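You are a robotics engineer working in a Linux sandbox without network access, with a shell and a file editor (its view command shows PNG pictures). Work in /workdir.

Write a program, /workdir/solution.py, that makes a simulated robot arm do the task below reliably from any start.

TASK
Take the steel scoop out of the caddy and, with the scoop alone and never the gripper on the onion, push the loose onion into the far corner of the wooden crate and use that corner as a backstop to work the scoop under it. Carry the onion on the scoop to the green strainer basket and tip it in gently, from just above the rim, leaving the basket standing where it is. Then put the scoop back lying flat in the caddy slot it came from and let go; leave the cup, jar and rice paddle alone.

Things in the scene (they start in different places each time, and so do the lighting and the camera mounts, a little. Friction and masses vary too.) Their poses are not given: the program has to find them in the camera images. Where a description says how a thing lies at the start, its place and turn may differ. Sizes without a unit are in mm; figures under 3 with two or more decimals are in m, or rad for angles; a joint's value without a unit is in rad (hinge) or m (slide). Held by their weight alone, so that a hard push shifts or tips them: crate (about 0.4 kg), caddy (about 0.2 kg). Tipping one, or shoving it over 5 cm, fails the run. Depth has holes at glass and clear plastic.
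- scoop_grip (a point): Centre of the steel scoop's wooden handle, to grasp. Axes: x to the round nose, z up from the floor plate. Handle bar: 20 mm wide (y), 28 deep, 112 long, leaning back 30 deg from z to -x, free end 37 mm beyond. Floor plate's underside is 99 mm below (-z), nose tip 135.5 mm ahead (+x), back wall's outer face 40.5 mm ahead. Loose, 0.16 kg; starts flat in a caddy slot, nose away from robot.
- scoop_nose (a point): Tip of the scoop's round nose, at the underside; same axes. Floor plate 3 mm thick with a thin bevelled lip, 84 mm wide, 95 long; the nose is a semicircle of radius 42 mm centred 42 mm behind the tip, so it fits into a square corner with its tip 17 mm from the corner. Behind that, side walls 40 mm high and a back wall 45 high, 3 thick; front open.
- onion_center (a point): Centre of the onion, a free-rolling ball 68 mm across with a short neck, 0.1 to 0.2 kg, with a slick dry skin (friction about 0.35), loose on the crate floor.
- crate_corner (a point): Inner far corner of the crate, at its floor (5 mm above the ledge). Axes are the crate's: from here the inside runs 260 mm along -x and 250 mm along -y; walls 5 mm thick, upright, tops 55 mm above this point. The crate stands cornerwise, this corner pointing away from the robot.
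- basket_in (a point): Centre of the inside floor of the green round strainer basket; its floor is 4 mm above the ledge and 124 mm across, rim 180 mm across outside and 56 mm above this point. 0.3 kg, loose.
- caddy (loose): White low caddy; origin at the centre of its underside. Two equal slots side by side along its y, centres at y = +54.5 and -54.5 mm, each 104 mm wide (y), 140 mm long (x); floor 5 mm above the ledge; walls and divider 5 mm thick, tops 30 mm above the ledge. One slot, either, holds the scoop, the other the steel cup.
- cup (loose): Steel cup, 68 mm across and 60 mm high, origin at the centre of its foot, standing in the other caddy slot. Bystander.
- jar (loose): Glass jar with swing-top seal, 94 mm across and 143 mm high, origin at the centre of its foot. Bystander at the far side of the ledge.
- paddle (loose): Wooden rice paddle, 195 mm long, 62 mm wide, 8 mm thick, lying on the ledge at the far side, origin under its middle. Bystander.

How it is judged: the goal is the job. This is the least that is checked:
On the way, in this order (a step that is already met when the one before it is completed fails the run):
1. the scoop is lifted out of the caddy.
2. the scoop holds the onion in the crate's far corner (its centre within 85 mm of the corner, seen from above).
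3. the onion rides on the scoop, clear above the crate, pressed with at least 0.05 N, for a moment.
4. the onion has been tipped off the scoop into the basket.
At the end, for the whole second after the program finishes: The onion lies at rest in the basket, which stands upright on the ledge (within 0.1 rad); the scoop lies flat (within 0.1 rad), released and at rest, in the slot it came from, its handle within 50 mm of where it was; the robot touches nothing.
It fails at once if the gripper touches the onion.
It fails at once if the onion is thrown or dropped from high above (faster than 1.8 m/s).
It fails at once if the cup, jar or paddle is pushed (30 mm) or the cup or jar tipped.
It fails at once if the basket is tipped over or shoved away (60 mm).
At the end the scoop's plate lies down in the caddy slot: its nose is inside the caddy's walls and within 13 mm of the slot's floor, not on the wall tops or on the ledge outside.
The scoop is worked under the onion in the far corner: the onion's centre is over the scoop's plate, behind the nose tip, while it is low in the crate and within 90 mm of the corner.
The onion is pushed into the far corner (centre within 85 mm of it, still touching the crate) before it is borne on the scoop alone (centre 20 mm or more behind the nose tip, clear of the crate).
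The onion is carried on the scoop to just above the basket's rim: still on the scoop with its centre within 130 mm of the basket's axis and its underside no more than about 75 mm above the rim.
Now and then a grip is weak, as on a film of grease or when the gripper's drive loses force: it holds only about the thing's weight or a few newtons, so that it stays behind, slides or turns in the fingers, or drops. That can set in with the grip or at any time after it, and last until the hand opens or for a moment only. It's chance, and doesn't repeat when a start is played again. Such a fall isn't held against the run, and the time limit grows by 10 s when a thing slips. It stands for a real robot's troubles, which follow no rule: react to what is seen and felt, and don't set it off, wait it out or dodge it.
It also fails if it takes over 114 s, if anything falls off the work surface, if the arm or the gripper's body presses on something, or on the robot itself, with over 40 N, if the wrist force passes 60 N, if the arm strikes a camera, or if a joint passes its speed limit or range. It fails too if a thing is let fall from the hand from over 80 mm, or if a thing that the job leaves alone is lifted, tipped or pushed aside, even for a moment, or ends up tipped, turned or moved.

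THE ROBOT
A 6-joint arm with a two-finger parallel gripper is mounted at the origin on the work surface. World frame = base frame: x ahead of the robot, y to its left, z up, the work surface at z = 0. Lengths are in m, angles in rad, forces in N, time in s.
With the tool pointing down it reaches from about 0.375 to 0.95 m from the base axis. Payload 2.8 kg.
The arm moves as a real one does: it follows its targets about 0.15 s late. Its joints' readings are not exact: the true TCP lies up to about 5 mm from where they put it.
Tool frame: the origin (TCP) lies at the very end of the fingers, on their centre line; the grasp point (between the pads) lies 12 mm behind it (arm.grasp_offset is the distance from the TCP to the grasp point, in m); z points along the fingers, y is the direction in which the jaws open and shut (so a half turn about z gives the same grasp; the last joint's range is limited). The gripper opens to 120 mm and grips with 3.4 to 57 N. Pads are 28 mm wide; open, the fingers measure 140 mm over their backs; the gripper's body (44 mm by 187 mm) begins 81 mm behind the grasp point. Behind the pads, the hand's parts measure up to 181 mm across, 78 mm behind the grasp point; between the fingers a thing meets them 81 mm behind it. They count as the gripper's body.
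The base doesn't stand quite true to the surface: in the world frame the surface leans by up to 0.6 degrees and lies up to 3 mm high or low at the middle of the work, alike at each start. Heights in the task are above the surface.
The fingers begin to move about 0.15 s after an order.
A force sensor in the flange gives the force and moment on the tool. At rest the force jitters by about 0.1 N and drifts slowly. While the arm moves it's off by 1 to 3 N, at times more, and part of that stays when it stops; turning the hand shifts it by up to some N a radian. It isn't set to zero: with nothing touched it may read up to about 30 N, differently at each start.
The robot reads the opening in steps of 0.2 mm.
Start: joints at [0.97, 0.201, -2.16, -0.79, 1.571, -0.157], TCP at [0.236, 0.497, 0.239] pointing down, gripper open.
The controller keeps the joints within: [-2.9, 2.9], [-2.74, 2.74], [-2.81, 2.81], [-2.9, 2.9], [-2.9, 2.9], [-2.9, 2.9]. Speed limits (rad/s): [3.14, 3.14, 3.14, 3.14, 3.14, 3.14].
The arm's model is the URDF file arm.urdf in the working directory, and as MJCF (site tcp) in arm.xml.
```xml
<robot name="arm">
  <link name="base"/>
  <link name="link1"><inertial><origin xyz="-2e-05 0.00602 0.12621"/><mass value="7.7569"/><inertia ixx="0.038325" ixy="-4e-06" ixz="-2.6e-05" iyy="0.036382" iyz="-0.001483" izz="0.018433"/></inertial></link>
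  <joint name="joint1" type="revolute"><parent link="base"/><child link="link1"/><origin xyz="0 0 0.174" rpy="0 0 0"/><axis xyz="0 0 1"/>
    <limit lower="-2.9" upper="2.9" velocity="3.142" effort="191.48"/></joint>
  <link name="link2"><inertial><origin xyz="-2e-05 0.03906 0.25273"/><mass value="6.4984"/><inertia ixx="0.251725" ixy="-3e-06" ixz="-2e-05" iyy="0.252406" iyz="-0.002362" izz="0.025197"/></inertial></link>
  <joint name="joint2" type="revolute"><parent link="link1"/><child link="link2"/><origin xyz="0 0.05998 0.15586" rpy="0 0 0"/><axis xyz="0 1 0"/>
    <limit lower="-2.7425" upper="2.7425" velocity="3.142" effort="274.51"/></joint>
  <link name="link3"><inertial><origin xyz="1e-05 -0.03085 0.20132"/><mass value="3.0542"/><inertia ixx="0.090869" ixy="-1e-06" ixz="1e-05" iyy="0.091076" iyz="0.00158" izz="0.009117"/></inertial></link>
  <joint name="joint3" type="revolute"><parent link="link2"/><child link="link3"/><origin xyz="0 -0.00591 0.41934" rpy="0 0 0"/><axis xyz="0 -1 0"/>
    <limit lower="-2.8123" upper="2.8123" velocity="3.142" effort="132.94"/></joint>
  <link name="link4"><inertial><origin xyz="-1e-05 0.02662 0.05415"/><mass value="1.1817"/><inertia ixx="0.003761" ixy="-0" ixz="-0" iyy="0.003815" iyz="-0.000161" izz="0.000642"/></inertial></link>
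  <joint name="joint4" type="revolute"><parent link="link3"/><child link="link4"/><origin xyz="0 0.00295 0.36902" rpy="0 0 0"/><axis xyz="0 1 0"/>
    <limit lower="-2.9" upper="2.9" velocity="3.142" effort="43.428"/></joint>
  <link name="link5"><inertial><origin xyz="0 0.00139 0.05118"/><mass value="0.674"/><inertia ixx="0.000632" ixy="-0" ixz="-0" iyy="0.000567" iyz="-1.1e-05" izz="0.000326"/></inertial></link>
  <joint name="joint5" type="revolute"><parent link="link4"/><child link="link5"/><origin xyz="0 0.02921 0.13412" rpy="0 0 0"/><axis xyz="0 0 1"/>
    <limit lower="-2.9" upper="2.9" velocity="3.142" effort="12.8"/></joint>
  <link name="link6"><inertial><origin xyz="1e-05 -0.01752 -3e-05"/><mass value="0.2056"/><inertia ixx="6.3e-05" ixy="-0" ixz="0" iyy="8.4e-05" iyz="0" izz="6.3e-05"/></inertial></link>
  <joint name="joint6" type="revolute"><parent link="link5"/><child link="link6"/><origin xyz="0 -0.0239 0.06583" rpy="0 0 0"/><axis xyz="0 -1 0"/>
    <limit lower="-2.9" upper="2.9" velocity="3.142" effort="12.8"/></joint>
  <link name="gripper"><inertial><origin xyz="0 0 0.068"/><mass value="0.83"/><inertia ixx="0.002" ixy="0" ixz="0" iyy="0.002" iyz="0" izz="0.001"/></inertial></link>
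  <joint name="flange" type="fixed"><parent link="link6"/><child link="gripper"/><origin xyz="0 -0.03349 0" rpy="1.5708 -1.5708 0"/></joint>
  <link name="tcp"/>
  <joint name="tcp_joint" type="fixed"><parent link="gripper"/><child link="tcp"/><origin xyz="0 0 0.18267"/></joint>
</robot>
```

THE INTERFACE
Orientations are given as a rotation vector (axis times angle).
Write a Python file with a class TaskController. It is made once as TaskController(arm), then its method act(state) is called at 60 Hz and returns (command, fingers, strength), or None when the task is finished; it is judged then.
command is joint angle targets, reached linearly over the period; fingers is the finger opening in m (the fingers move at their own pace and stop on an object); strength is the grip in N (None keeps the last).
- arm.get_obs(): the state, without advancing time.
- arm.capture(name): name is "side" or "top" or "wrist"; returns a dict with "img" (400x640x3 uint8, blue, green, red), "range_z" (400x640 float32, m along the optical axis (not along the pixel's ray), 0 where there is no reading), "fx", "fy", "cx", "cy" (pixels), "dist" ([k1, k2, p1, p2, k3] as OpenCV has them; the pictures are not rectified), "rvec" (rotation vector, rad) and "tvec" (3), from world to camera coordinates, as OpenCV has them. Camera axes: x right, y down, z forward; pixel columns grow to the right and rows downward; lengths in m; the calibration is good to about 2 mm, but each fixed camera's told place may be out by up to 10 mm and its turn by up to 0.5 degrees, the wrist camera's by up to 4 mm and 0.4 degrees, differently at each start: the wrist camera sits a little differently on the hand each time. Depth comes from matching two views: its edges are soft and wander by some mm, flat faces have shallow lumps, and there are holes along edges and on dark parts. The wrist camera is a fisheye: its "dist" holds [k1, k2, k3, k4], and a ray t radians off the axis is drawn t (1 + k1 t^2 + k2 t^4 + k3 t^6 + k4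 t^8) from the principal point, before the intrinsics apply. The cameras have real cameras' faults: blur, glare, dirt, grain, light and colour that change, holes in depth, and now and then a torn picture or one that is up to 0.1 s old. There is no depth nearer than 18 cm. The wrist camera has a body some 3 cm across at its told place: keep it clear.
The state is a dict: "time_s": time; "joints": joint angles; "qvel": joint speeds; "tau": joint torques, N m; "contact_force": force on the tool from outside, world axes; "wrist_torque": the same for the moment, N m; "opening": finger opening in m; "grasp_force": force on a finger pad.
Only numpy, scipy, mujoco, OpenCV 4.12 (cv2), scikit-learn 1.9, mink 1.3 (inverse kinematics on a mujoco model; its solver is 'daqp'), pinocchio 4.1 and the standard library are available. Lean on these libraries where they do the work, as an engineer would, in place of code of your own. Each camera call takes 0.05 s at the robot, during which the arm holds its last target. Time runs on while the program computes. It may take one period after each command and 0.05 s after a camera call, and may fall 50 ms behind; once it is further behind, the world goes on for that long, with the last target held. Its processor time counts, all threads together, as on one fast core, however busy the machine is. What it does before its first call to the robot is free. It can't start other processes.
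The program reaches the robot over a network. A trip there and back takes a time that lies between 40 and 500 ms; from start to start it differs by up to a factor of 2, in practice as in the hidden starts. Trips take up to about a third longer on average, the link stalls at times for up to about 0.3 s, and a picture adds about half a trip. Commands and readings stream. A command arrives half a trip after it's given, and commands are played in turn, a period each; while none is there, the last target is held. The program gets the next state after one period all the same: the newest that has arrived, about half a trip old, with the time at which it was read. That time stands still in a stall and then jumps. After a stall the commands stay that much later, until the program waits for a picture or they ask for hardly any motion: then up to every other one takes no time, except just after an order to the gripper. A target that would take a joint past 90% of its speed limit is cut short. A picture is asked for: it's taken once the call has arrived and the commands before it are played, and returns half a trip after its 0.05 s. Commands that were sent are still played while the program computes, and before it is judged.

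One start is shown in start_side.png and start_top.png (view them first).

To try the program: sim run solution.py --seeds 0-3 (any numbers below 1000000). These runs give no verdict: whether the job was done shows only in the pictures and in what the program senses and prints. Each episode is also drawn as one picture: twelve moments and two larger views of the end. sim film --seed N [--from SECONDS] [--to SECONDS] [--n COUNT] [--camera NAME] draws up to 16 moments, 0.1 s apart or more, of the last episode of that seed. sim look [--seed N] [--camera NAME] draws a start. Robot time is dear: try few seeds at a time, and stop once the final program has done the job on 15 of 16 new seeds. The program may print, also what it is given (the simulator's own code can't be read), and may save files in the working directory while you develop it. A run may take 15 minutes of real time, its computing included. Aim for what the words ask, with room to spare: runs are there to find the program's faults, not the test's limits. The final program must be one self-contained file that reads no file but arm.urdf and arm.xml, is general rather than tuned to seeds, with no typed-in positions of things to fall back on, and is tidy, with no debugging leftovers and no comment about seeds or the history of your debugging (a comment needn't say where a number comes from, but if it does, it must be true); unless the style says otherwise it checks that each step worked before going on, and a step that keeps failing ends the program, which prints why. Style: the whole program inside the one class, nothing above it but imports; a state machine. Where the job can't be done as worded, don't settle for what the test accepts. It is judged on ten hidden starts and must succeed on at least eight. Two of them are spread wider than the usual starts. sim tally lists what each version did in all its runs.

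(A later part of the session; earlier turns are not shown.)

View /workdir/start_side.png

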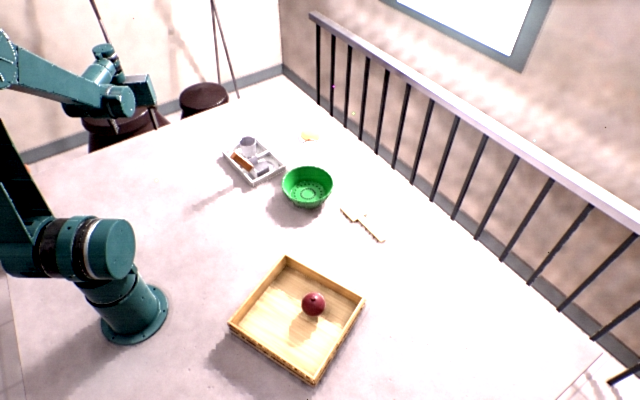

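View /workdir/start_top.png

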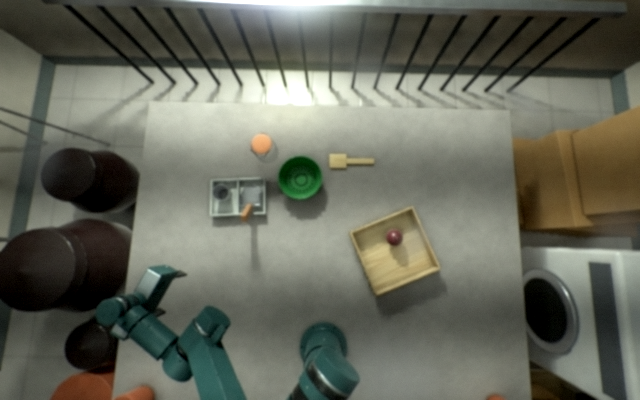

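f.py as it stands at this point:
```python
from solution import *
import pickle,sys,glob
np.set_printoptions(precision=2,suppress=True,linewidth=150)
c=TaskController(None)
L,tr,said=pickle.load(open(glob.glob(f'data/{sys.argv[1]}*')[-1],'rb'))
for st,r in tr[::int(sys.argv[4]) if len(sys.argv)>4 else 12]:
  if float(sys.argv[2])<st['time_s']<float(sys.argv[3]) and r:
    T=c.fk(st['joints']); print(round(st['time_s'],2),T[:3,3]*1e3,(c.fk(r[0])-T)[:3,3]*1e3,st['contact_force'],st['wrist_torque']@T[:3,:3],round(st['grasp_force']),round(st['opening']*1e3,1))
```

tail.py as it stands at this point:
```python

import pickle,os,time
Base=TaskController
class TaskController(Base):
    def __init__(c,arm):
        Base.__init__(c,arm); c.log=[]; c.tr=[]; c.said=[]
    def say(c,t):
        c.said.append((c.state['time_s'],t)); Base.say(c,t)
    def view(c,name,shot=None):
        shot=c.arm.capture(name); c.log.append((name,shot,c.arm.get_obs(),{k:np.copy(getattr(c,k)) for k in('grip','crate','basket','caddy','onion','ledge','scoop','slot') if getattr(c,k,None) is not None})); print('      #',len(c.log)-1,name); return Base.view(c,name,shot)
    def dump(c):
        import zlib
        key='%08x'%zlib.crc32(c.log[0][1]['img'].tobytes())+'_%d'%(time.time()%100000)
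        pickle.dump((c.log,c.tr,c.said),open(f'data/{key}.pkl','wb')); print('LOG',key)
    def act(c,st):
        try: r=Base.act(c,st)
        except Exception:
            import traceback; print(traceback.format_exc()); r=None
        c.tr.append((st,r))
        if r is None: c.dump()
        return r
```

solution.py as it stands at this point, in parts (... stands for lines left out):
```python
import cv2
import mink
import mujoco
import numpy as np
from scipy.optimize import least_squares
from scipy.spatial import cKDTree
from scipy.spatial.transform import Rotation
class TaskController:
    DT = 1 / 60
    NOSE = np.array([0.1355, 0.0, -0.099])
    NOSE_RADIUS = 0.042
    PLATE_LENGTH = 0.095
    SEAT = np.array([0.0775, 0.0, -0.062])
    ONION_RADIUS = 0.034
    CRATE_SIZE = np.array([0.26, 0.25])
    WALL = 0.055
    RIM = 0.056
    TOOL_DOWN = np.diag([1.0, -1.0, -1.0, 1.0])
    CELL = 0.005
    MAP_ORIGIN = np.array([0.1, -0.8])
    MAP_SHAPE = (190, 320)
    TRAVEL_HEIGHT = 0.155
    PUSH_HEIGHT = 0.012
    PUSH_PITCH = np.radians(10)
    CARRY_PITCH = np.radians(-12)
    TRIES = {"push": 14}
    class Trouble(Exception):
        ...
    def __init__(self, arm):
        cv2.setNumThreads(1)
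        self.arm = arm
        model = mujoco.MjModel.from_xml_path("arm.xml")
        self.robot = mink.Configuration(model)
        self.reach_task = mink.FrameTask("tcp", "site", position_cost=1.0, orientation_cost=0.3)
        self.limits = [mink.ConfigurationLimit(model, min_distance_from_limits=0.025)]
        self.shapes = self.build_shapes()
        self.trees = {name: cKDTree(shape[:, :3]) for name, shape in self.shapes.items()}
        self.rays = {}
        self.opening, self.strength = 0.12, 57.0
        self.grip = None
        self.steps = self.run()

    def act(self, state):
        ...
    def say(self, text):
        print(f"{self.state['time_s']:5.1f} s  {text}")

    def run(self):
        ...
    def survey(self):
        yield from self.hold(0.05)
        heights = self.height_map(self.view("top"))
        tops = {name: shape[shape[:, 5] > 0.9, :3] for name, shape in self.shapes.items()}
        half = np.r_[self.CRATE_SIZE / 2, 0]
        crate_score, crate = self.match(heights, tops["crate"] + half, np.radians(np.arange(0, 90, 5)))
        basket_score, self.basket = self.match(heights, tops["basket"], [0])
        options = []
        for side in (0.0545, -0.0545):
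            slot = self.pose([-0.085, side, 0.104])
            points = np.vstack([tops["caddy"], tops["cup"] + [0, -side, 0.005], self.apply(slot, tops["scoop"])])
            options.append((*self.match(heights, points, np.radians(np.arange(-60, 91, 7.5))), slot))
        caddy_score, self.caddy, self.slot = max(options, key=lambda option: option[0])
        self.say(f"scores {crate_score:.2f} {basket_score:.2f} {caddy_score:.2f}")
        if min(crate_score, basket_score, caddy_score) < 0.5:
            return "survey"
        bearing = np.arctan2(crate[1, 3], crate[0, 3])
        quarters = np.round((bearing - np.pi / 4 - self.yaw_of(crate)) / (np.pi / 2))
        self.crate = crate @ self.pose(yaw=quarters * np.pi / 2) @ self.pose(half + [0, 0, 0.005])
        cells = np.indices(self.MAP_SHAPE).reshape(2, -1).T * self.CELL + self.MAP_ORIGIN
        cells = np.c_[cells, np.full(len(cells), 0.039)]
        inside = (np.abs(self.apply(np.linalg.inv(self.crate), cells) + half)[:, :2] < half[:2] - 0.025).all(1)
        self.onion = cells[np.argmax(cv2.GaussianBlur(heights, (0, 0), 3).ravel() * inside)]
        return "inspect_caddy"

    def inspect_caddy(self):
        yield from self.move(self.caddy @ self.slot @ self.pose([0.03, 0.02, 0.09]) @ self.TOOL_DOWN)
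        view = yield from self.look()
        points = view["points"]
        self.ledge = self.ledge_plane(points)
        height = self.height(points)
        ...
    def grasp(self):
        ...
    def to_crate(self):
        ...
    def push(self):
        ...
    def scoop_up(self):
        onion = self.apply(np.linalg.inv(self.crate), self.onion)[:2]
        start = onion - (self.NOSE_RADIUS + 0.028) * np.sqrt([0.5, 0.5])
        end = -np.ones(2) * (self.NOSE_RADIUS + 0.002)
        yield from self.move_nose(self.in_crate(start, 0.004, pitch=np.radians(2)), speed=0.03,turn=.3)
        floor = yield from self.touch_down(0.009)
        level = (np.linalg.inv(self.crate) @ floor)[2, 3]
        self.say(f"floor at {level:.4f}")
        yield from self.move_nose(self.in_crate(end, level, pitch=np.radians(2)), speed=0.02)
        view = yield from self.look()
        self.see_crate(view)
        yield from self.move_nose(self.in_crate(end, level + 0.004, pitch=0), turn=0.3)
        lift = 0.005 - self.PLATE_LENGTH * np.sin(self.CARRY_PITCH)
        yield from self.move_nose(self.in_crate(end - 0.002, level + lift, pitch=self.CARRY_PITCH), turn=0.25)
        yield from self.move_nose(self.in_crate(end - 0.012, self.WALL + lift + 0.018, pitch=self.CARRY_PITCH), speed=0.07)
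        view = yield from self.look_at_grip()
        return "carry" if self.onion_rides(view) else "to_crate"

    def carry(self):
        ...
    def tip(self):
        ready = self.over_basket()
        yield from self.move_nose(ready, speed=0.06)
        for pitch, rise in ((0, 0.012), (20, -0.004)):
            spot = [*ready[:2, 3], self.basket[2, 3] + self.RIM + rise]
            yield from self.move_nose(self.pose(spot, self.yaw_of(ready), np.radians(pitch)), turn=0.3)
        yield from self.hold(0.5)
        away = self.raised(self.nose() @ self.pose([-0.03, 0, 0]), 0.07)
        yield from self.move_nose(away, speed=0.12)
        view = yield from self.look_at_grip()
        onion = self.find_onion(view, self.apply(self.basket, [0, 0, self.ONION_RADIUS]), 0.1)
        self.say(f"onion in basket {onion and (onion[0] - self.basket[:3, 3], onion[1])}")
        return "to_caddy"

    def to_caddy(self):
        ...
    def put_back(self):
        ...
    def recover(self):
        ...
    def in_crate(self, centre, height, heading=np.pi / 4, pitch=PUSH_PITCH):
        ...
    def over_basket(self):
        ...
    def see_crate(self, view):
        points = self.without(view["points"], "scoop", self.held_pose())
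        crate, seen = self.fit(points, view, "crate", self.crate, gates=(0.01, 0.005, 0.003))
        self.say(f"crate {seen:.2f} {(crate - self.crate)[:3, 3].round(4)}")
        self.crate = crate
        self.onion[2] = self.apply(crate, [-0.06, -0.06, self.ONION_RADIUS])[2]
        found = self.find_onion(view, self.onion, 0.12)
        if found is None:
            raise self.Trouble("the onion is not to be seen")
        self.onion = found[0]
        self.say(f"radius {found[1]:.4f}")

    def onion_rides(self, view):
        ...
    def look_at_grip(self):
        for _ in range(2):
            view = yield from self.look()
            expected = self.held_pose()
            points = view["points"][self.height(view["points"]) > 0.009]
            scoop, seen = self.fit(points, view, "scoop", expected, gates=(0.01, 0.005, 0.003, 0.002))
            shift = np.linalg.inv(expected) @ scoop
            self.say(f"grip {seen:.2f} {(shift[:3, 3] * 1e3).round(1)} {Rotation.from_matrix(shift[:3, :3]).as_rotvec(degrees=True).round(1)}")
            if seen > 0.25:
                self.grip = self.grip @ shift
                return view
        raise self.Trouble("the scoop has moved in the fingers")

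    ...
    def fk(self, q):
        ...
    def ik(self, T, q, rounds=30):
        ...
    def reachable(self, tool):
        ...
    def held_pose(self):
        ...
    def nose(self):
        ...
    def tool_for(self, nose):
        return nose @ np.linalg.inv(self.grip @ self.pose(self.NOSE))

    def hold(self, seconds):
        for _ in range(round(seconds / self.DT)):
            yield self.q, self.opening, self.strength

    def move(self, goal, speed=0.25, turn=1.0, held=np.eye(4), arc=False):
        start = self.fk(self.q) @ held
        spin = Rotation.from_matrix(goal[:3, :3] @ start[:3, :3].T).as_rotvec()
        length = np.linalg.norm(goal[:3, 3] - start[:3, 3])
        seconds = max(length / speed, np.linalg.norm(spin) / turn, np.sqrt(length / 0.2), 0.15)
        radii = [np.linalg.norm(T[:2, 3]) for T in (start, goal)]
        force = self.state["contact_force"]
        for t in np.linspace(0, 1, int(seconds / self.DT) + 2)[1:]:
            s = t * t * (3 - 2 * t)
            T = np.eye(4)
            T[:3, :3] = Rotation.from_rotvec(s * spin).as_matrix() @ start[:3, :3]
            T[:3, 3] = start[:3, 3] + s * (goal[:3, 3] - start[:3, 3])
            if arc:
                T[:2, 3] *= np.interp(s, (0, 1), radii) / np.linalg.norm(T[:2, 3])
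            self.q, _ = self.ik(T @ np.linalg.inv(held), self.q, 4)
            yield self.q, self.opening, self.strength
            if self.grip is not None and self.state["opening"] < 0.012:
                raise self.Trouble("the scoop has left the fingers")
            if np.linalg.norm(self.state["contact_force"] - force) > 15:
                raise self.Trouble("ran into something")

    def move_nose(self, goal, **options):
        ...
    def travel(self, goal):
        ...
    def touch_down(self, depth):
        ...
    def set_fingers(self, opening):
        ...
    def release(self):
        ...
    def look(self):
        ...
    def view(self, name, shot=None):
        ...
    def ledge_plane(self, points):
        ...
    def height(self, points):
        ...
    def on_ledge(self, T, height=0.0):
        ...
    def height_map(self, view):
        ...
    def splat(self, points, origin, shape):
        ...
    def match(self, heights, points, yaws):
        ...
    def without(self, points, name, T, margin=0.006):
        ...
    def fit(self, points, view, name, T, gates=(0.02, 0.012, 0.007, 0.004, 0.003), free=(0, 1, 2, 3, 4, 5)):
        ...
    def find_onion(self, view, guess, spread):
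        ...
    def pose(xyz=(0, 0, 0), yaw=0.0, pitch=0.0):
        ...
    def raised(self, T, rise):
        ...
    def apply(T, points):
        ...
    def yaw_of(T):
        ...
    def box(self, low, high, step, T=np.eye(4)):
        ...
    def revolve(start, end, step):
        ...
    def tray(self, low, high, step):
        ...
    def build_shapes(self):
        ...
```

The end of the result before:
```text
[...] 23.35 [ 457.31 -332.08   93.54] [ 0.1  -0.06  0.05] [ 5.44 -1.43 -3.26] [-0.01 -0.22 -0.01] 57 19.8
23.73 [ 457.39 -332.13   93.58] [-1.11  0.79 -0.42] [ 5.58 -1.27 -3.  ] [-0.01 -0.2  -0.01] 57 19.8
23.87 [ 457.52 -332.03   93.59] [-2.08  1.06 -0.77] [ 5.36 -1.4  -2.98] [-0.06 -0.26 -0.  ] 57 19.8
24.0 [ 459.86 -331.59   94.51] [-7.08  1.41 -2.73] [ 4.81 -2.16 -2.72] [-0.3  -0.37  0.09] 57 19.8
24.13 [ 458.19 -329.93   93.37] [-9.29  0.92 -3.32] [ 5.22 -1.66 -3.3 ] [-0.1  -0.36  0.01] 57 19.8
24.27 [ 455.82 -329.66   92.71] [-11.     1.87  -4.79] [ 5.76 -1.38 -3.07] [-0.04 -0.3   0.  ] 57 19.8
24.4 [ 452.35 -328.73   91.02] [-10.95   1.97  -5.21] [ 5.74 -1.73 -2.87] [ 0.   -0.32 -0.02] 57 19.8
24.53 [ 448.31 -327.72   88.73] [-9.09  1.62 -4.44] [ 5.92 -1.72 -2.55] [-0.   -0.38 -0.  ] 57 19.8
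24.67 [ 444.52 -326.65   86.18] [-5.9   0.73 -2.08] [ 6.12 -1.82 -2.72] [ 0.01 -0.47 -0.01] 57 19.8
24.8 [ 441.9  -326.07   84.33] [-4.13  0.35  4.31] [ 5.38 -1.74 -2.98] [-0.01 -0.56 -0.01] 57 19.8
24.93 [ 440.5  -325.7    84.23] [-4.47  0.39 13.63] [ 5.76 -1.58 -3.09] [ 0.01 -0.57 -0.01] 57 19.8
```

```bash
cd /workdir; cat > t3.py <<'E'
from solution import *
import pickle,glob
c=TaskController(None); PP=[]
for f in glob.glob('data/*_*.pkl'):
    L,tr,said=pickle.load(open(f,'rb'))
    for n,s,st,k in L[3:6]:
        v=c.view(n,s); S=c.fk(st['joints'])@k['grip']; S,_=c.fit(v['points'],v,'scoop',S,gates=(.004,.002))
        PP.append(c.apply(np.linalg.inv(S),v['points']))
P=np.vstack(PP)*1e3; P=P[(P[:,2]>-102)&(P[:,2]<-92)]
r=np.hypot(P[:,0]-93.5,P[:,1]); k=P[:,0]>110
for a in range(18,45): m=k&(abs(r-a)<.5); print(a,m.sum(),np.round(np.median(P[m,2])+99,2))
E
python t3.py
```

```text
18 121 3.06
19 158 3.13
20 209 3.06
21 218 3.17
22 245 3.07
23 288 3.17
24 317 3.16
25 340 3.14
26 361 3.22
27 382 3.16
28 431 3.17
29 434 3.13
30 471 3.07
31 494 3.11
32 522 3.18
33 538 3.15
34 576 3.16
35 584 3.01
36 592 3.08
37 564 2.87
38 570 2.51
39 567 2.13
40 545 1.76
41 435 1.11
42 207 0.11
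43 47 -1.85
44 3 -2.62
```

```bash
cd /workdir; cat > wedge.py <<'E'
import mujoco,numpy as np
def run(mut,mus,speed,pitch,h,mo=.2,muo=.38,cone='elliptic'):
    a=np.linspace(-np.pi/2,np.pi/2,17)
    V=[(r*np.cos(t)-.042,r*np.sin(t),z) for t in a for r,z in((.042,0),(.042,.0008),(.036,.003))]
    vs=' '.join('%f'%x for v in V for x in v)
    xml=f'''<mujoco><option timestep=".001" cone="{cone}" impratio="10" integrator="implicitfast"/><default><geom solref=".004 1"/></default><asset><mesh name="n" vertex="{vs}"/></asset><worldbody>
    <geom type="plane" size="1 1 1" friction="{mut}" priority="3" pos="0 0 -.005"/>
    <body euler="0 0 -45"><freejoint/><geom type="box" size=".135 .13 .0025" pos="-.13 -.125 -.0025" mass=".25" friction="{mus}"/>
    <geom type="box" size=".0025 .13 .0275" pos=".0025 -.125 .0275" mass=".04" friction="{mus}"/><geom type="box" size=".13 .0025 .0275" pos="-.13 .0025 .0275" mass=".04" friction="{mus}"/></body>
    <body pos="-.0485 0 .034"><freejoint/><geom size=".034" mass="{mo}" friction="{muo} .005 .0003" condim="6" priority="1"/></body>
    <body pos="-.078 0 {h}" gravcomp="1"><joint type="slide" axis="1 0 0" damping="200" armature="3"/><joint type="slide" axis="0 0 1" stiffness="4000" damping="100" armature="2"/>
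    <geom type="mesh" mesh="n" euler="0 {pitch} 0" mass=".16" friction=".1"/></body></worldbody><actuator><position joint="x" kp="5000"/></actuator></mujoco>'''.replace('<joint type="slide" axis="1','<joint name="x" type="slide" axis="1')
    m=mujoco.MjModel.from_xml_string(xml); d=mujoco.MjData(m); T=.058/speed
    while d.time<T+.8:
        t=np.clip((d.time-.2)/T,0,1); d.ctrl[0]=.058*t*t*(3-2*t); mujoco.mj_step(m,d)
    return '%3.0f%s'%(d.qpos[0]*1e3,'*' if d.qpos[9]>.0365 and d.qpos[7]<d.qpos[14]-.078-.005 else ' ')
for mut,mus in((.5,.35),(.4,.35),(.3,.35),(.3,.5),(.2,.35)):
  for pitch in(10,2,.5):
    print(mut,mus,pitch,' | '.join(' '.join(run(mut,mus,s,pitch,h) for s in(.02,.06,.12,.2)) for h in(-.001,0,.001)))
E
python wedge.py
```

```text
0.5 0.35 10  16*  16*   8*   7* |  24   28   14*  10* |  34   38   34   22*
0.5 0.35 2   6*   5*   4*   4* |  12*  11*   6*   6* |  24   32   16*  10*
0.5 0.35 0.5   2*   4*   3*   3  |   9*   9*   5*   5* |  19*  28   14*   9*
0.4 0.35 10  34   34   21*  14* |  35   35   31   17* |  37   39   37   28 
0.4 0.35 2  28   25    9*   7* |  29   31   11*   8* |  32   35   27   12*
0.4 0.35 0.5  24   23    7*   6* |  26   29    8*   7* |  31   34   18*  11*
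0.3 0.35 10  37   37   35   25  |  38   38   35   24  |  39   40   40   32 
0.3 0.35 2  35   35   31   16* |  34   35   27   12* |  35   37   33   15*
0.3 0.35 0.5  35   34   28   13* |  34   34   22*  10* |  34   36   32   14*
0.3 0.5 10  38   38   36   31  |  38   38   36   27  |  39   40   40   33 
0.3 0.5 2  36   35   33   28  |  36   35   31   19* |  35   37   33   15*
0.3 0.5 0.5  36   35   32   26  |  35   35   29   18* |  34   36   32   14*
0.2 0.35 10  38   38   37   32  |  38   39   37   28  |  40   40   40   44 
0.2 0.35 2  36   36   34   28  |  37   36   32   19* |  38   38   40   20*
0.2 0.35 0.5  36   36   33   26  |  36   36   31   19* |  38   38   40   18*
```

```bash
cd /workdir; python - <<'E'
s=open('solution.py').read()
s=s.replace("(self.NOSE_RADIUS + 0.028)","(self.NOSE_RADIUS + 0.04)").replace("np.radians(2)","np.radians(1.5)")
s=s.replace("self.in_crate(end, level, pitch=np.radians(1.5)), speed=0.02)","self.in_crate(end, level-.001, pitch=np.radians(1.5)), speed=0.16, accel=1)")
s=s.replace("arc=False):","arc=False, accel=0.2):").replace("length / 0.2)","length / accel)")
open('solution.py','w').write(s)
E
cat solution.py tail.py > dev.py; sim run dev.py --seeds 3,8,9,10 > out.txt; grep -E "seed|peaks|trouble|LOG|rides|back|basket" out.txt; grep -A3 floor out.txt;  python f.py $(grep LOG out.txt | head -1| awk '{print $2}') 20 22.5 4
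```

```text
seed 3: ran (41.14 s, 0.68 s of it while the program computed)
  peaks (forces smoothed over 0.04 s; joint_speed as a share of its limit): {'wrist_N': 6.27, 'joint_speed': 0.33}
     24.1 s  rides (array([ 0.0048, -0.005 ,  0.    ]), np.float64(0.031197702543728893))
     27.2 s  rides (array([0.0063, 0.0048, 0.    ]), np.float64(0.030751364152947467))
     27.2 s  basket 0.41 [0.    0.01  0.006]
     31.1 s  onion in basket (array([-0.00364325, -0.03864635,  0.03399851]), np.float64(0.02731785559701041))
     34.1 s  put_back
     39.7 s  back 0.35 [[ 0.999  0.052  0.001 -0.002]
    LOG 50dab20f_19565
seed 8: ran (39.53 s, 0.59 s of it while the program computed)
  peaks (forces smoothed over 0.04 s; joint_speed as a share of its limit): {'wrist_N': 7.17, 'joint_speed': 0.38}
     22.6 s  rides (array([ 0.0072, -0.    ,  0.    ]), np.float64(0.03110818282274538))
     25.5 s  rides (array([0.007 , 0.0058, 0.    ]), np.float64(0.030837465612836592))
     25.5 s  basket 0.40 [-0.002  0.013  0.   ]
     29.5 s  onion in basket (array([ 0.0306447 , -0.00453402,  0.03399978]), np.float64(0.028747450145376486))
     32.5 s  put_back
     38.1 s  back 0.37 [[ 1.    -0.004  0.003 -0.   ]
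    LOG 171467e4_19566
seed 9: ran (40.19 s, 0.61 s of it while the program computed)
  peaks (forces smoothed over 0.04 s; joint_speed as a share of its limit): {'wrist_N': 5.72, 'joint_speed': 0.45}
     22.2 s  rides (array([ 0.0078, -0.0027,  0.    ]), np.float64(0.029957122003947283))
     26.3 s  rides (array([0.0079, 0.0009, 0.    ]), np.float64(0.030340609163575265))
     26.3 s  basket 0.42 [-0.012 -0.     0.002]
     30.3 s  onion in basket (array([ 0.04412821, -0.01618266,  0.03399886]), np.float64(0.02763328903249195))
     33.0 s  put_back
     38.8 s  back 0.36 [[ 0.999  0.045  0.003 -0.001]
    LOG 82af65b5_19565
seed 10: ran (38.88 s, 0.65 s of it while the program computed)
  peaks (forces smoothed over 0.04 s; joint_speed as a share of its limit): {'wrist_N': 5.23, 'joint_speed': 0.35}
     22.4 s  rides (array([ 0.0064, -0.0028,  0.    ]), np.float64(0.031194663459102035))
     25.2 s  rides (array([0.006 , 0.0055, 0.    ]), np.float64(0.030790920076678736))
     25.2 s  basket 0.38 [-0.     0.005  0.006]
     29.1 s  onion in basket (array([ 0.0046461 , -0.03879784,  0.03399739]), np.float64(0.028613739946691218))
     31.8 s  put_back
     37.4 s  back 0.36 [[ 0.999  0.051  0.002 -0.005]
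    LOG 9695ee48_19565
seed 3 drawn, picture: /workdir/pics/film_14_3.png
seed 8 drawn, picture: /workdir/pics/film_14_8.png
seed 9 drawn, picture: /workdir/pics/film_14_9.png
seed 10 drawn, picture: /workdir/pics/film_14_10.png
     20.4 s  floor at 0.0007
          # 8 wrist
     21.4 s  crate 0.39 [ 0.0004  0.0003 -0.    ]
     21.4 s  radius 0.0327
--
     18.9 s  floor at 0.0006
          # 7 wrist
     19.9 s  crate 0.39 [0.0002 0.0001 0.0002]
     19.9 s  radius 0.0328
--
     18.4 s  floor at 0.0009
          # 7 wrist
     19.4 s  crate 0.39 [ 0.0009  0.0003 -0.0003]
     19.4 s  radius 0.0313
--
     18.7 s  floor at 0.0002
          # 7 wrist
     19.8 s  crate 0.39 [ 0.0003 -0.0004 -0.0007]
     19.8 s  radius 0.0323
20.06 [ 393.05 -312.21   92.21] [-0.1   0.09 -1.22] [ 5.45 -1.28 -0.26] [-0.    0.05 -0.01] 57 19.8
20.12 [ 393.13 -312.26   92.05] [-0.18  0.15 -1.33] [ 5.39 -1.41 -0.03] [ 0.    0.07 -0.02] 57 19.8
20.19 [ 393.26 -312.37   91.91] [-0.31  0.26  0.82] [ 5.26 -1.49  0.75] [ 0.01  0.11 -0.02] 57 19.8
20.26 [ 393.34 -312.44   91.76] [-0.4   0.33  0.97] [ 4.93 -1.53  1.36] [ 0.01  0.13 -0.03] 57 19.8
20.32 [ 393.42 -312.51   91.62] [-0.48  0.41  1.12] [ 5.01 -1.41  1.86] [-0.    0.2  -0.02] 57 19.8
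20.39 [ 393.47 -312.52   91.69] [-0.25  0.33  1.04] [ 5.1  -1.66  1.36] [-0.01  0.18 -0.02] 57 19.8
20.46 [ 393.44 -312.51   91.65] [ 5.66 -1.53  0.98] [ 5.42 -1.38  1.1 ] [ 0.    0.21 -0.03] 57 19.8
20.52 [ 393.43 -312.5    91.64] [17.1  -5.13  0.79] [ 5.15 -1.16  1.39] [-0.01  0.21 -0.02] 57 19.8
20.59 [ 393.44 -312.48   91.65] [31.31 -9.61  0.53] [ 5.45 -1.49  1.33] [-0.01  0.23 -0.02] 57 19.8
20.66 [ 393.23 -312.33   91.36] [ 45.73 -14.24   0.58] [ 4.88 -2.05  3.46] [-0.23  0.61  0.09] 57 19.8
20.73 [ 396.37 -313.98   91.83] [ 54.03 -16.19  -0.1 ] [ 1.54 -0.3   3.58] [ 0.04  0.04 -0.04] 57 19.8
20.79 [ 405.96 -317.75   92.42] [ 50.32 -14.27  -0.8 ] [ 4.46 -1.86 -0.83] [-0.01 -0.02 -0.01] 57 19.8
20.86 [ 418.21 -322.14   92.39] [38.33 -9.96 -0.77] [ 5.29 -2.03 -0.54] [-0.03  0.02 -0.01] 57 19.8
20.93 [ 430.54 -326.55   92.2 ] [26.01 -5.55 -0.58] [ 4.81 -0.99  1.73] [ 0.03 -0.31 -0.02] 57 19.8
20.99 [ 441.62 -329.92   92.09] [14.92 -2.18 -0.47] [ 5.88 -1.37 -0.55] [ 0.01  0.08 -0.02] 57 19.8
21.06 [ 447.99 -331.91   91.92] [ 8.55 -0.19 -0.3 ] [ 5.02 -1.9  -0.5 ] [-0.07  0.05 -0.  ] 57 19.8
21.12 [ 451.35 -332.42   91.8 ] [ 5.2   0.32 -0.18] [ 4.92 -1.41  0.5 ] [-0.07  0.06  0.01] 57 19.8
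21.44 [ 455.66 -332.25   91.66] [0.7  0.22 0.13] [ 4.37 -1.95  0.97] [-0.16  0.04  0.05] 57 19.8
21.51 [ 455.94 -332.2    91.65] [-0.58  0.54  1.01] [ 4.45 -1.86  0.95] [-0.16  0.04  0.05] 57 19.8
21.57 [ 456.13 -332.15   91.64] [-1.41  0.74  1.58] [ 4.28 -1.69  0.91] [-0.15  0.03  0.05] 57 19.8
21.64 [ 456.24 -332.08   91.6 ] [-1.87  0.77  1.49] [ 4.37 -2.22  0.82] [-0.21  0.07  0.08] 57 19.8
21.71 [ 456.78 -331.89   91.76] [-3.38  0.87  0.96] [ 5.12 -2.31 -1.6 ] [-0.17 -0.12  0.04] 57 19.8
21.77 [ 457.39 -330.87   92.35] [-5.45  0.3  -0.2 ] [ 5.29 -1.61 -2.98] [-0.1  -0.28  0.03] 57 19.8
21.84 [ 456.73 -330.03   92.61] [-6.59 -0.   -1.22] [ 4.68 -2.33 -3.08] [-0.27 -0.42  0.08] 57 19.8
21.91 [ 456.23 -329.33   92.56] [-8.08 -0.1  -2.07] [ 5.35 -1.6  -3.49] [-0.13 -0.41  0.04] 57 19.8
21.98 [ 455.28 -329.41   92.54] [-9.2   0.62 -3.08] [ 5.33 -1.89 -3.12] [-0.09 -0.35  0.01] 57 19.8
22.04 [ 454.07 -329.22   92.17] [-10.02   1.05  -3.8 ] [ 6.07 -1.77 -3.34] [-0.07 -0.31  0.01] 57 19.8
22.11 [ 452.49 -328.8    91.47] [-10.33   1.2   -4.19] [ 6.19 -2.43 -3.16] [-0.03 -0.32  0.01] 57 19.8
22.18 [ 450.69 -328.29   90.58] [-10.18   1.19  -4.34] [ 5.93 -1.98 -2.7 ] [-0.01 -0.32 -0.01] 57 19.8
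22.24 [ 448.7  -327.76   89.52] [-9.56  1.07 -4.19] [ 5.72 -1.68 -2.95] [-0.   -0.34 -0.01] 57 19.8
22.31 [ 446.67 -327.24   88.35] [-8.53  0.87 -3.73] [ 5.47 -1.35 -2.58] [-0.01 -0.37 -0.01] 57 19.8
22.38 [ 444.75 -326.74   87.16] [-7.21  0.55 -2.98] [ 5.57 -1.18 -2.72] [-0.01 -0.4  -0.01] 57 19.8
22.44 [ 442.53 -326.26   85.73] [-5.14  0.11 -1.61] [ 4.94 -1.76 -2.9 ] [-0.06 -0.56 -0.  ] 57 19.8
```

```bash
cd /workdir; cp solution.py v1.py; cat > solution.py <<'E'
import itertools

import cv2
import mink
import mujoco
import numpy as np
from scipy.optimize import least_squares
from scipy.spatial import cKDTree
from scipy.spatial.transform import Rotation
from sklearn.cluster import DBSCAN


class TaskController:
    """Scoops the onion out of the crate's far corner, tips it into the basket and returns the scoop.

    A state machine: each state is a generator that yields arm commands and returns the next state's name.

        survey > inspect_caddy > grasp > to_crate > enter > push > scoop_up > lift > carry > tip
               > to_caddy > put_back > check_scoop > done

    A slip or a collision leads to recover, and from there to set_down, find_scoop and a new grasp.
    Poses are 4x4 matrices in the frames the task describes; a positive pitch is nose down.
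    """

    DT = 1 / 60
    TRIES = {"push": 24, "enter": 6, "to_crate": 6, "grasp": 7, "find_scoop": 7, "recover": 6}
    USUAL_TRIES = 4

    # The things
    NOSE = np.array([0.1355, 0.0, -0.099])
    NOSE_RADIUS = 0.042
    PLATE_LENGTH = 0.095
    HANDLE_LEAN = np.radians(30)
    SEAT = np.array([0.0775, 0.0, -0.062])  # the onion's centre when it rests against the scoop's back wall
    ONION_RADIUS = 0.034
    CRATE_SIZE = np.array([0.26, 0.25])
    WALL = 0.055
    FLOOR = 0.005
    BASKET_FLOOR = 0.004
    RIM = 0.056
    SLOT_Y = 0.0545

    # The motions
    TOOL_DOWN = np.diag([1.0, -1.0, -1.0, 1.0])
    FIRM, LIGHT = 57.0, 12.0
    OPEN = 0.055
    FORCE_GUARD = 15.0
    TRAVEL_HEIGHT = 0.16  # above the jar, and high enough for a scoop that swings nose down to miss the cup
    PUSH_HEIGHT = 0.012  # a raised lip rolls the onion along instead of getting under it
    WEDGE_PITCH = np.radians(1.5)
    CARRY_PITCH = np.radians(-12)

    # The height map of the work surface
    CELL = 0.005
    MAP_ORIGIN = np.array([0.1, -0.8])
    MAP_SHAPE = (190, 320)

    class Trouble(Exception):
        """The step under way cannot go on."""

    def __init__(self, arm):
        cv2.setNumThreads(1)
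        self.arm = arm
        model = mujoco.MjModel.from_xml_path("arm.xml")
        self.robot = mink.Configuration(model)
        self.reach_task = mink.FrameTask("tcp", "site", position_cost=1.0, orientation_cost=0.3)
        self.limits = [mink.ConfigurationLimit(model, min_distance_from_limits=0.025)]
        self.shapes = self.build_shapes()
        self.trees = {name: cKDTree(shape[shape[:, 2] > above, :3]) for (name, shape), above in zip(
            ((name, self.shapes[name]) for name in ("scoop", "crate", "caddy", "basket", "cup")),
            (-1, 0.002, self.FLOOR + 0.002, -1, -1))}
        self.rays = {}
        self.opening, self.strength = 0.12, self.FIRM
        self.grip = None  # the scoop's pose in the tool frame while it is held
        self.outcome = None  # what became of the onion, once that is settled
        self.visits = {}
        self.steps = self.run()

    def act(self, state):
        self.state = state
        return next(self.steps, None)

    def run(self):
        self.q = np.array(self.state["joints"])
        self.posture = self.q.copy()
        name, last_trouble = "survey", "its check was not met"
        while name != "done":
            self.visits[name] = self.visits.get(name, 0) + 1
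            if self.visits[name] > self.TRIES.get(name, self.USUAL_TRIES):
                self.say(f"giving up: '{name}' keeps failing ({last_trouble})")
                return
            self.say(name)
            try:
                name = yield from getattr(self, name)()
            except self.Trouble as trouble:
                last_trouble = f"last trouble in '{name}': {trouble}"
                self.say(f"trouble: {trouble}")
                name = "recover"
        self.say(f"finished: the scoop is back in its slot and {self.outcome}")

    def say(self, text):
        print(f"{self.state['time_s']:5.1f} s  {text}")

    # ------------------------------------------------------------------ the job

    def survey(self):
        """Find the crate, basket, caddy and onion roughly, in the top camera's height map."""
        yield from self.hold(0.1)
        heights = self.height_map(self.view("top"))
        tops = {name: shape[shape[:, 5] > 0.9, :3] for name, shape in self.shapes.items()}
        half = np.r_[self.CRATE_SIZE / 2, 0]
        crate_score, crate = self.match(heights, tops["crate"] + half, np.radians(np.arange(0, 90, 5)))
        basket_score, self.basket = self.match(heights, tops["basket"], [0])
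        options = []
        for side in (self.SLOT_Y, -self.SLOT_Y):
            slot = self.pose([-0.083, side, self.FLOOR - self.NOSE[2]])
            points = np.vstack([tops["caddy"], tops["cup"] + [0, -side, self.FLOOR], self.apply(slot, tops["scoop"])])
            options.append((*self.match(heights, points, np.radians(np.arange(-75, 91, 7.5))), slot))
        caddy_score, self.caddy, self.slot = max(options, key=lambda option: option[0])
        self.say(f"DBG scores {crate_score:.2f} {basket_score:.2f} {caddy_score:.2f}")
        if min(crate_score, basket_score, caddy_score) < 0.45:
            return "survey"
        quarters = np.round((self.bearing(crate) - np.pi / 4 - self.yaw_of(crate)) / (np.pi / 2))
        self.crate = crate @ self.pose(yaw=quarters * np.pi / 2) @ self.pose(half + [0, 0, self.FLOOR])
        cells = np.indices(self.MAP_SHAPE).reshape(2, -1).T * self.CELL + self.MAP_ORIGIN
        cells = np.c_[cells, np.full(len(cells), self.FLOOR + self.ONION_RADIUS)]
        self.onion = cells[np.argmax(cv2.GaussianBlur(heights, (0, 0), 3).ravel() * self.inside_crate(cells, 0.025))]
        self.scoop = self.caddy @ self.slot
        return "inspect_caddy"

    def inspect_caddy(self):
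        """Measure the caddy and the scoop closely with the wrist camera."""
        view = yield from self.look_down_at(self.scoop)
        if not self.see_caddy(view, view["points"]):
            return "inspect_caddy"
        above_walls = view["points"][self.height(view["points"]) > 0.034]
        scoop, seen = self.fit(above_walls, view, "scoop", self.caddy @ self.slot, free=(0, 1, 5))
        self.say(f"DBG scoop {seen:.2f}")
        if seen < 0.2:
            return "inspect_caddy"
        self.scoop = scoop
        self.basket = self.on_ledge(self.basket, self.BASKET_FLOOR)
        self.surroundings = self.without(view["points"], "scoop", scoop)
        return "grasp"

    def grasp(self):
        """Take the scoop by its handle, lift it a little and see that it came along."""
        hold, usual = self.choose_grasp()
        tool = self.scoop @ hold
        before = tool @ self.pose([0, 0, -0.065])
        self.opening, self.strength = self.OPEN, self.FIRM
        yield from self.swing(self.raised(before, 0 if self.tilt(self.scoop) < 0.2 else 0.06))
        yield from self.move(before)
        yield from self.move(tool, speed=0.1)
        yield from self.hold(0.15)
        yield from self.set_fingers(0.0)
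        if not self.gripping():
            yield from self.release()
            return "find_scoop"
        self.grip = np.linalg.inv(hold)
        self.fresh_grip = self.grip
        yield from self.move(self.raised(tool, 0.045), speed=0.08)
        if not usual:
            return "set_upright"
        view = yield from self.look_at_grip(slack=2.5)
        self.fresh_grip = self.grip
        return self.next_step(view)

    def to_crate(self):
        """Hover behind the onion and measure it and the crate."""
        heading = self.yaw_of(self.crate) + np.pi / 4
        spot = self.pose([*self.onion[:2], self.TRAVEL_HEIGHT], heading) @ self.pose([-0.03, 0, 0])
        hovers = (spot @ self.pose(pitch=np.radians(pitch)) for pitch in (10, 20, 30, 40))
        yield from self.travel(self.first_reachable(hovers, "the crate"))
        view = yield from self.look_at_grip()
        self.ledge = self.ledge_plane(view["points"])
        self.crate = self.on_ledge(self.crate, self.FLOOR)
        return "enter" if self.see_crate(view) else "find_onion"

    def enter(self):
        """Lower the scoop into the crate behind the onion."""
        _, start = self.plan_push(self.NOSE_RADIUS + self.ONION_RADIUS + 0.008)
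        if start is None:
            self.outcome = "the job is NOT done: the scoop cannot get behind the onion where it lies"
            return "to_caddy"
        above = self.raised(start, self.WALL + 0.015)
        yield from self.rise_to(above[2, 3])
        yield from self.move_nose(above)
        yield from self.move_nose(start, speed=0.08)
        view = yield from self.look_at_grip()
        return "push" if self.see_crate(view) else "find_onion"

    def push(self):
        """Roll the onion one step toward the far corner, then look where it went."""
        touching = self.NOSE_RADIUS + np.sqrt(self.PUSH_HEIGHT * (2 * self.ONION_RADIUS - self.PUSH_HEIGHT))
        way, start = self.plan_push(touching + 0.004)
        from_nose = self.onion - self.apply(self.nose(), [-self.NOSE_RADIUS, 0, 0])
        from_nose = np.r_[from_nose[:2], 0] / np.linalg.norm(from_nose[:2])
        if start is None or way @ from_nose < np.cos(np.radians(45)):
            yield from self.back_off(from_nose)
            return "enter"
        step = np.clip(self.to_corner() - 0.002, 0, 0.035)
        yield from self.move_nose(start, speed=0.06, turn=0.4)
        yield from self.move_nose(self.pose(way * (step + 0.004)) @ start, speed=0.03)
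        view = yield from self.look_at_grip()
        if not self.see_crate(view):
            return "find_onion"
        # The onion's neck can keep it a little way out of the corner.
        return "scoop_up" if self.to_corner() < (0.012 if step > 0.02 else 0.02) else "push"

    def scoop_up(self):
        """Drive the flat lip along the floor under the cornered onion.

        The stroke is brisk so that the crate's inertia backs the onion up: its friction alone may not.
        """
        diagonal = np.sqrt([0.5, 0.5])
        run_up = diagonal * (self.onion_in_crate() @ diagonal - self.NOSE_RADIUS - 0.04)
        corner = -np.ones(2) * (self.NOSE_RADIUS + 0.002)
        yield from self.move_nose(self.in_crate(run_up, 0.005, self.WEDGE_PITCH), speed=0.03, turn=0.3)
        yield from self.touch_down(0.01)
        floor = (np.linalg.inv(self.crate) @ self.nose())[2, 3]
        speed = 0.12 + 0.04 * min(self.visits["scoop_up"], 3)
        yield from self.move_nose(self.in_crate(corner, floor - 0.001, self.WEDGE_PITCH), speed=speed, accel=2.0)
        view = yield from self.look()
        if not self.see_crate(view):
            raise self.Trouble("the onion is not in the corner")
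        behind_tip = -self.apply(np.linalg.inv(self.nose()), self.onion)[0]
        self.say(f"DBG floor {floor:.4f} behind tip {behind_tip:.4f}")
        if behind_tip > 0.012:
            return "lift"
        yield from self.back_off(self.nose()[:3, 0])
        view = yield from self.look_at_grip()
        return "push" if self.see_crate(view) else "find_onion"

    def lift(self):
        """Raise the nose so that the onion rolls to the back wall, then lift it above the crate."""
        nose = self.nose()
        flat = self.pose(nose[:3, 3], self.yaw_of(nose))
        rise = 0.006 - self.PLATE_LENGTH * np.sin(self.CARRY_PITCH)
        cradled = flat @ self.pose([-0.003, 0, rise], pitch=self.CARRY_PITCH)
        yield from self.move_nose(self.raised(flat, 0.004), turn=0.3)
        yield from self.move_nose(cradled, turn=0.25)
        above = flat @ self.pose([-0.015, 0, 0], pitch=self.CARRY_PITCH)
        above[2, 3] = max(cradled[2, 3], self.crate[2, 3] + self.WALL + rise + 0.015)
        yield from self.move_nose(above, speed=0.07)
        view = yield from self.look_at_grip()
        return "carry" if self.onion_rides(view) else "to_crate"

    def carry(self):
        """Bring the onion over the basket, just above the rim, and measure the basket."""
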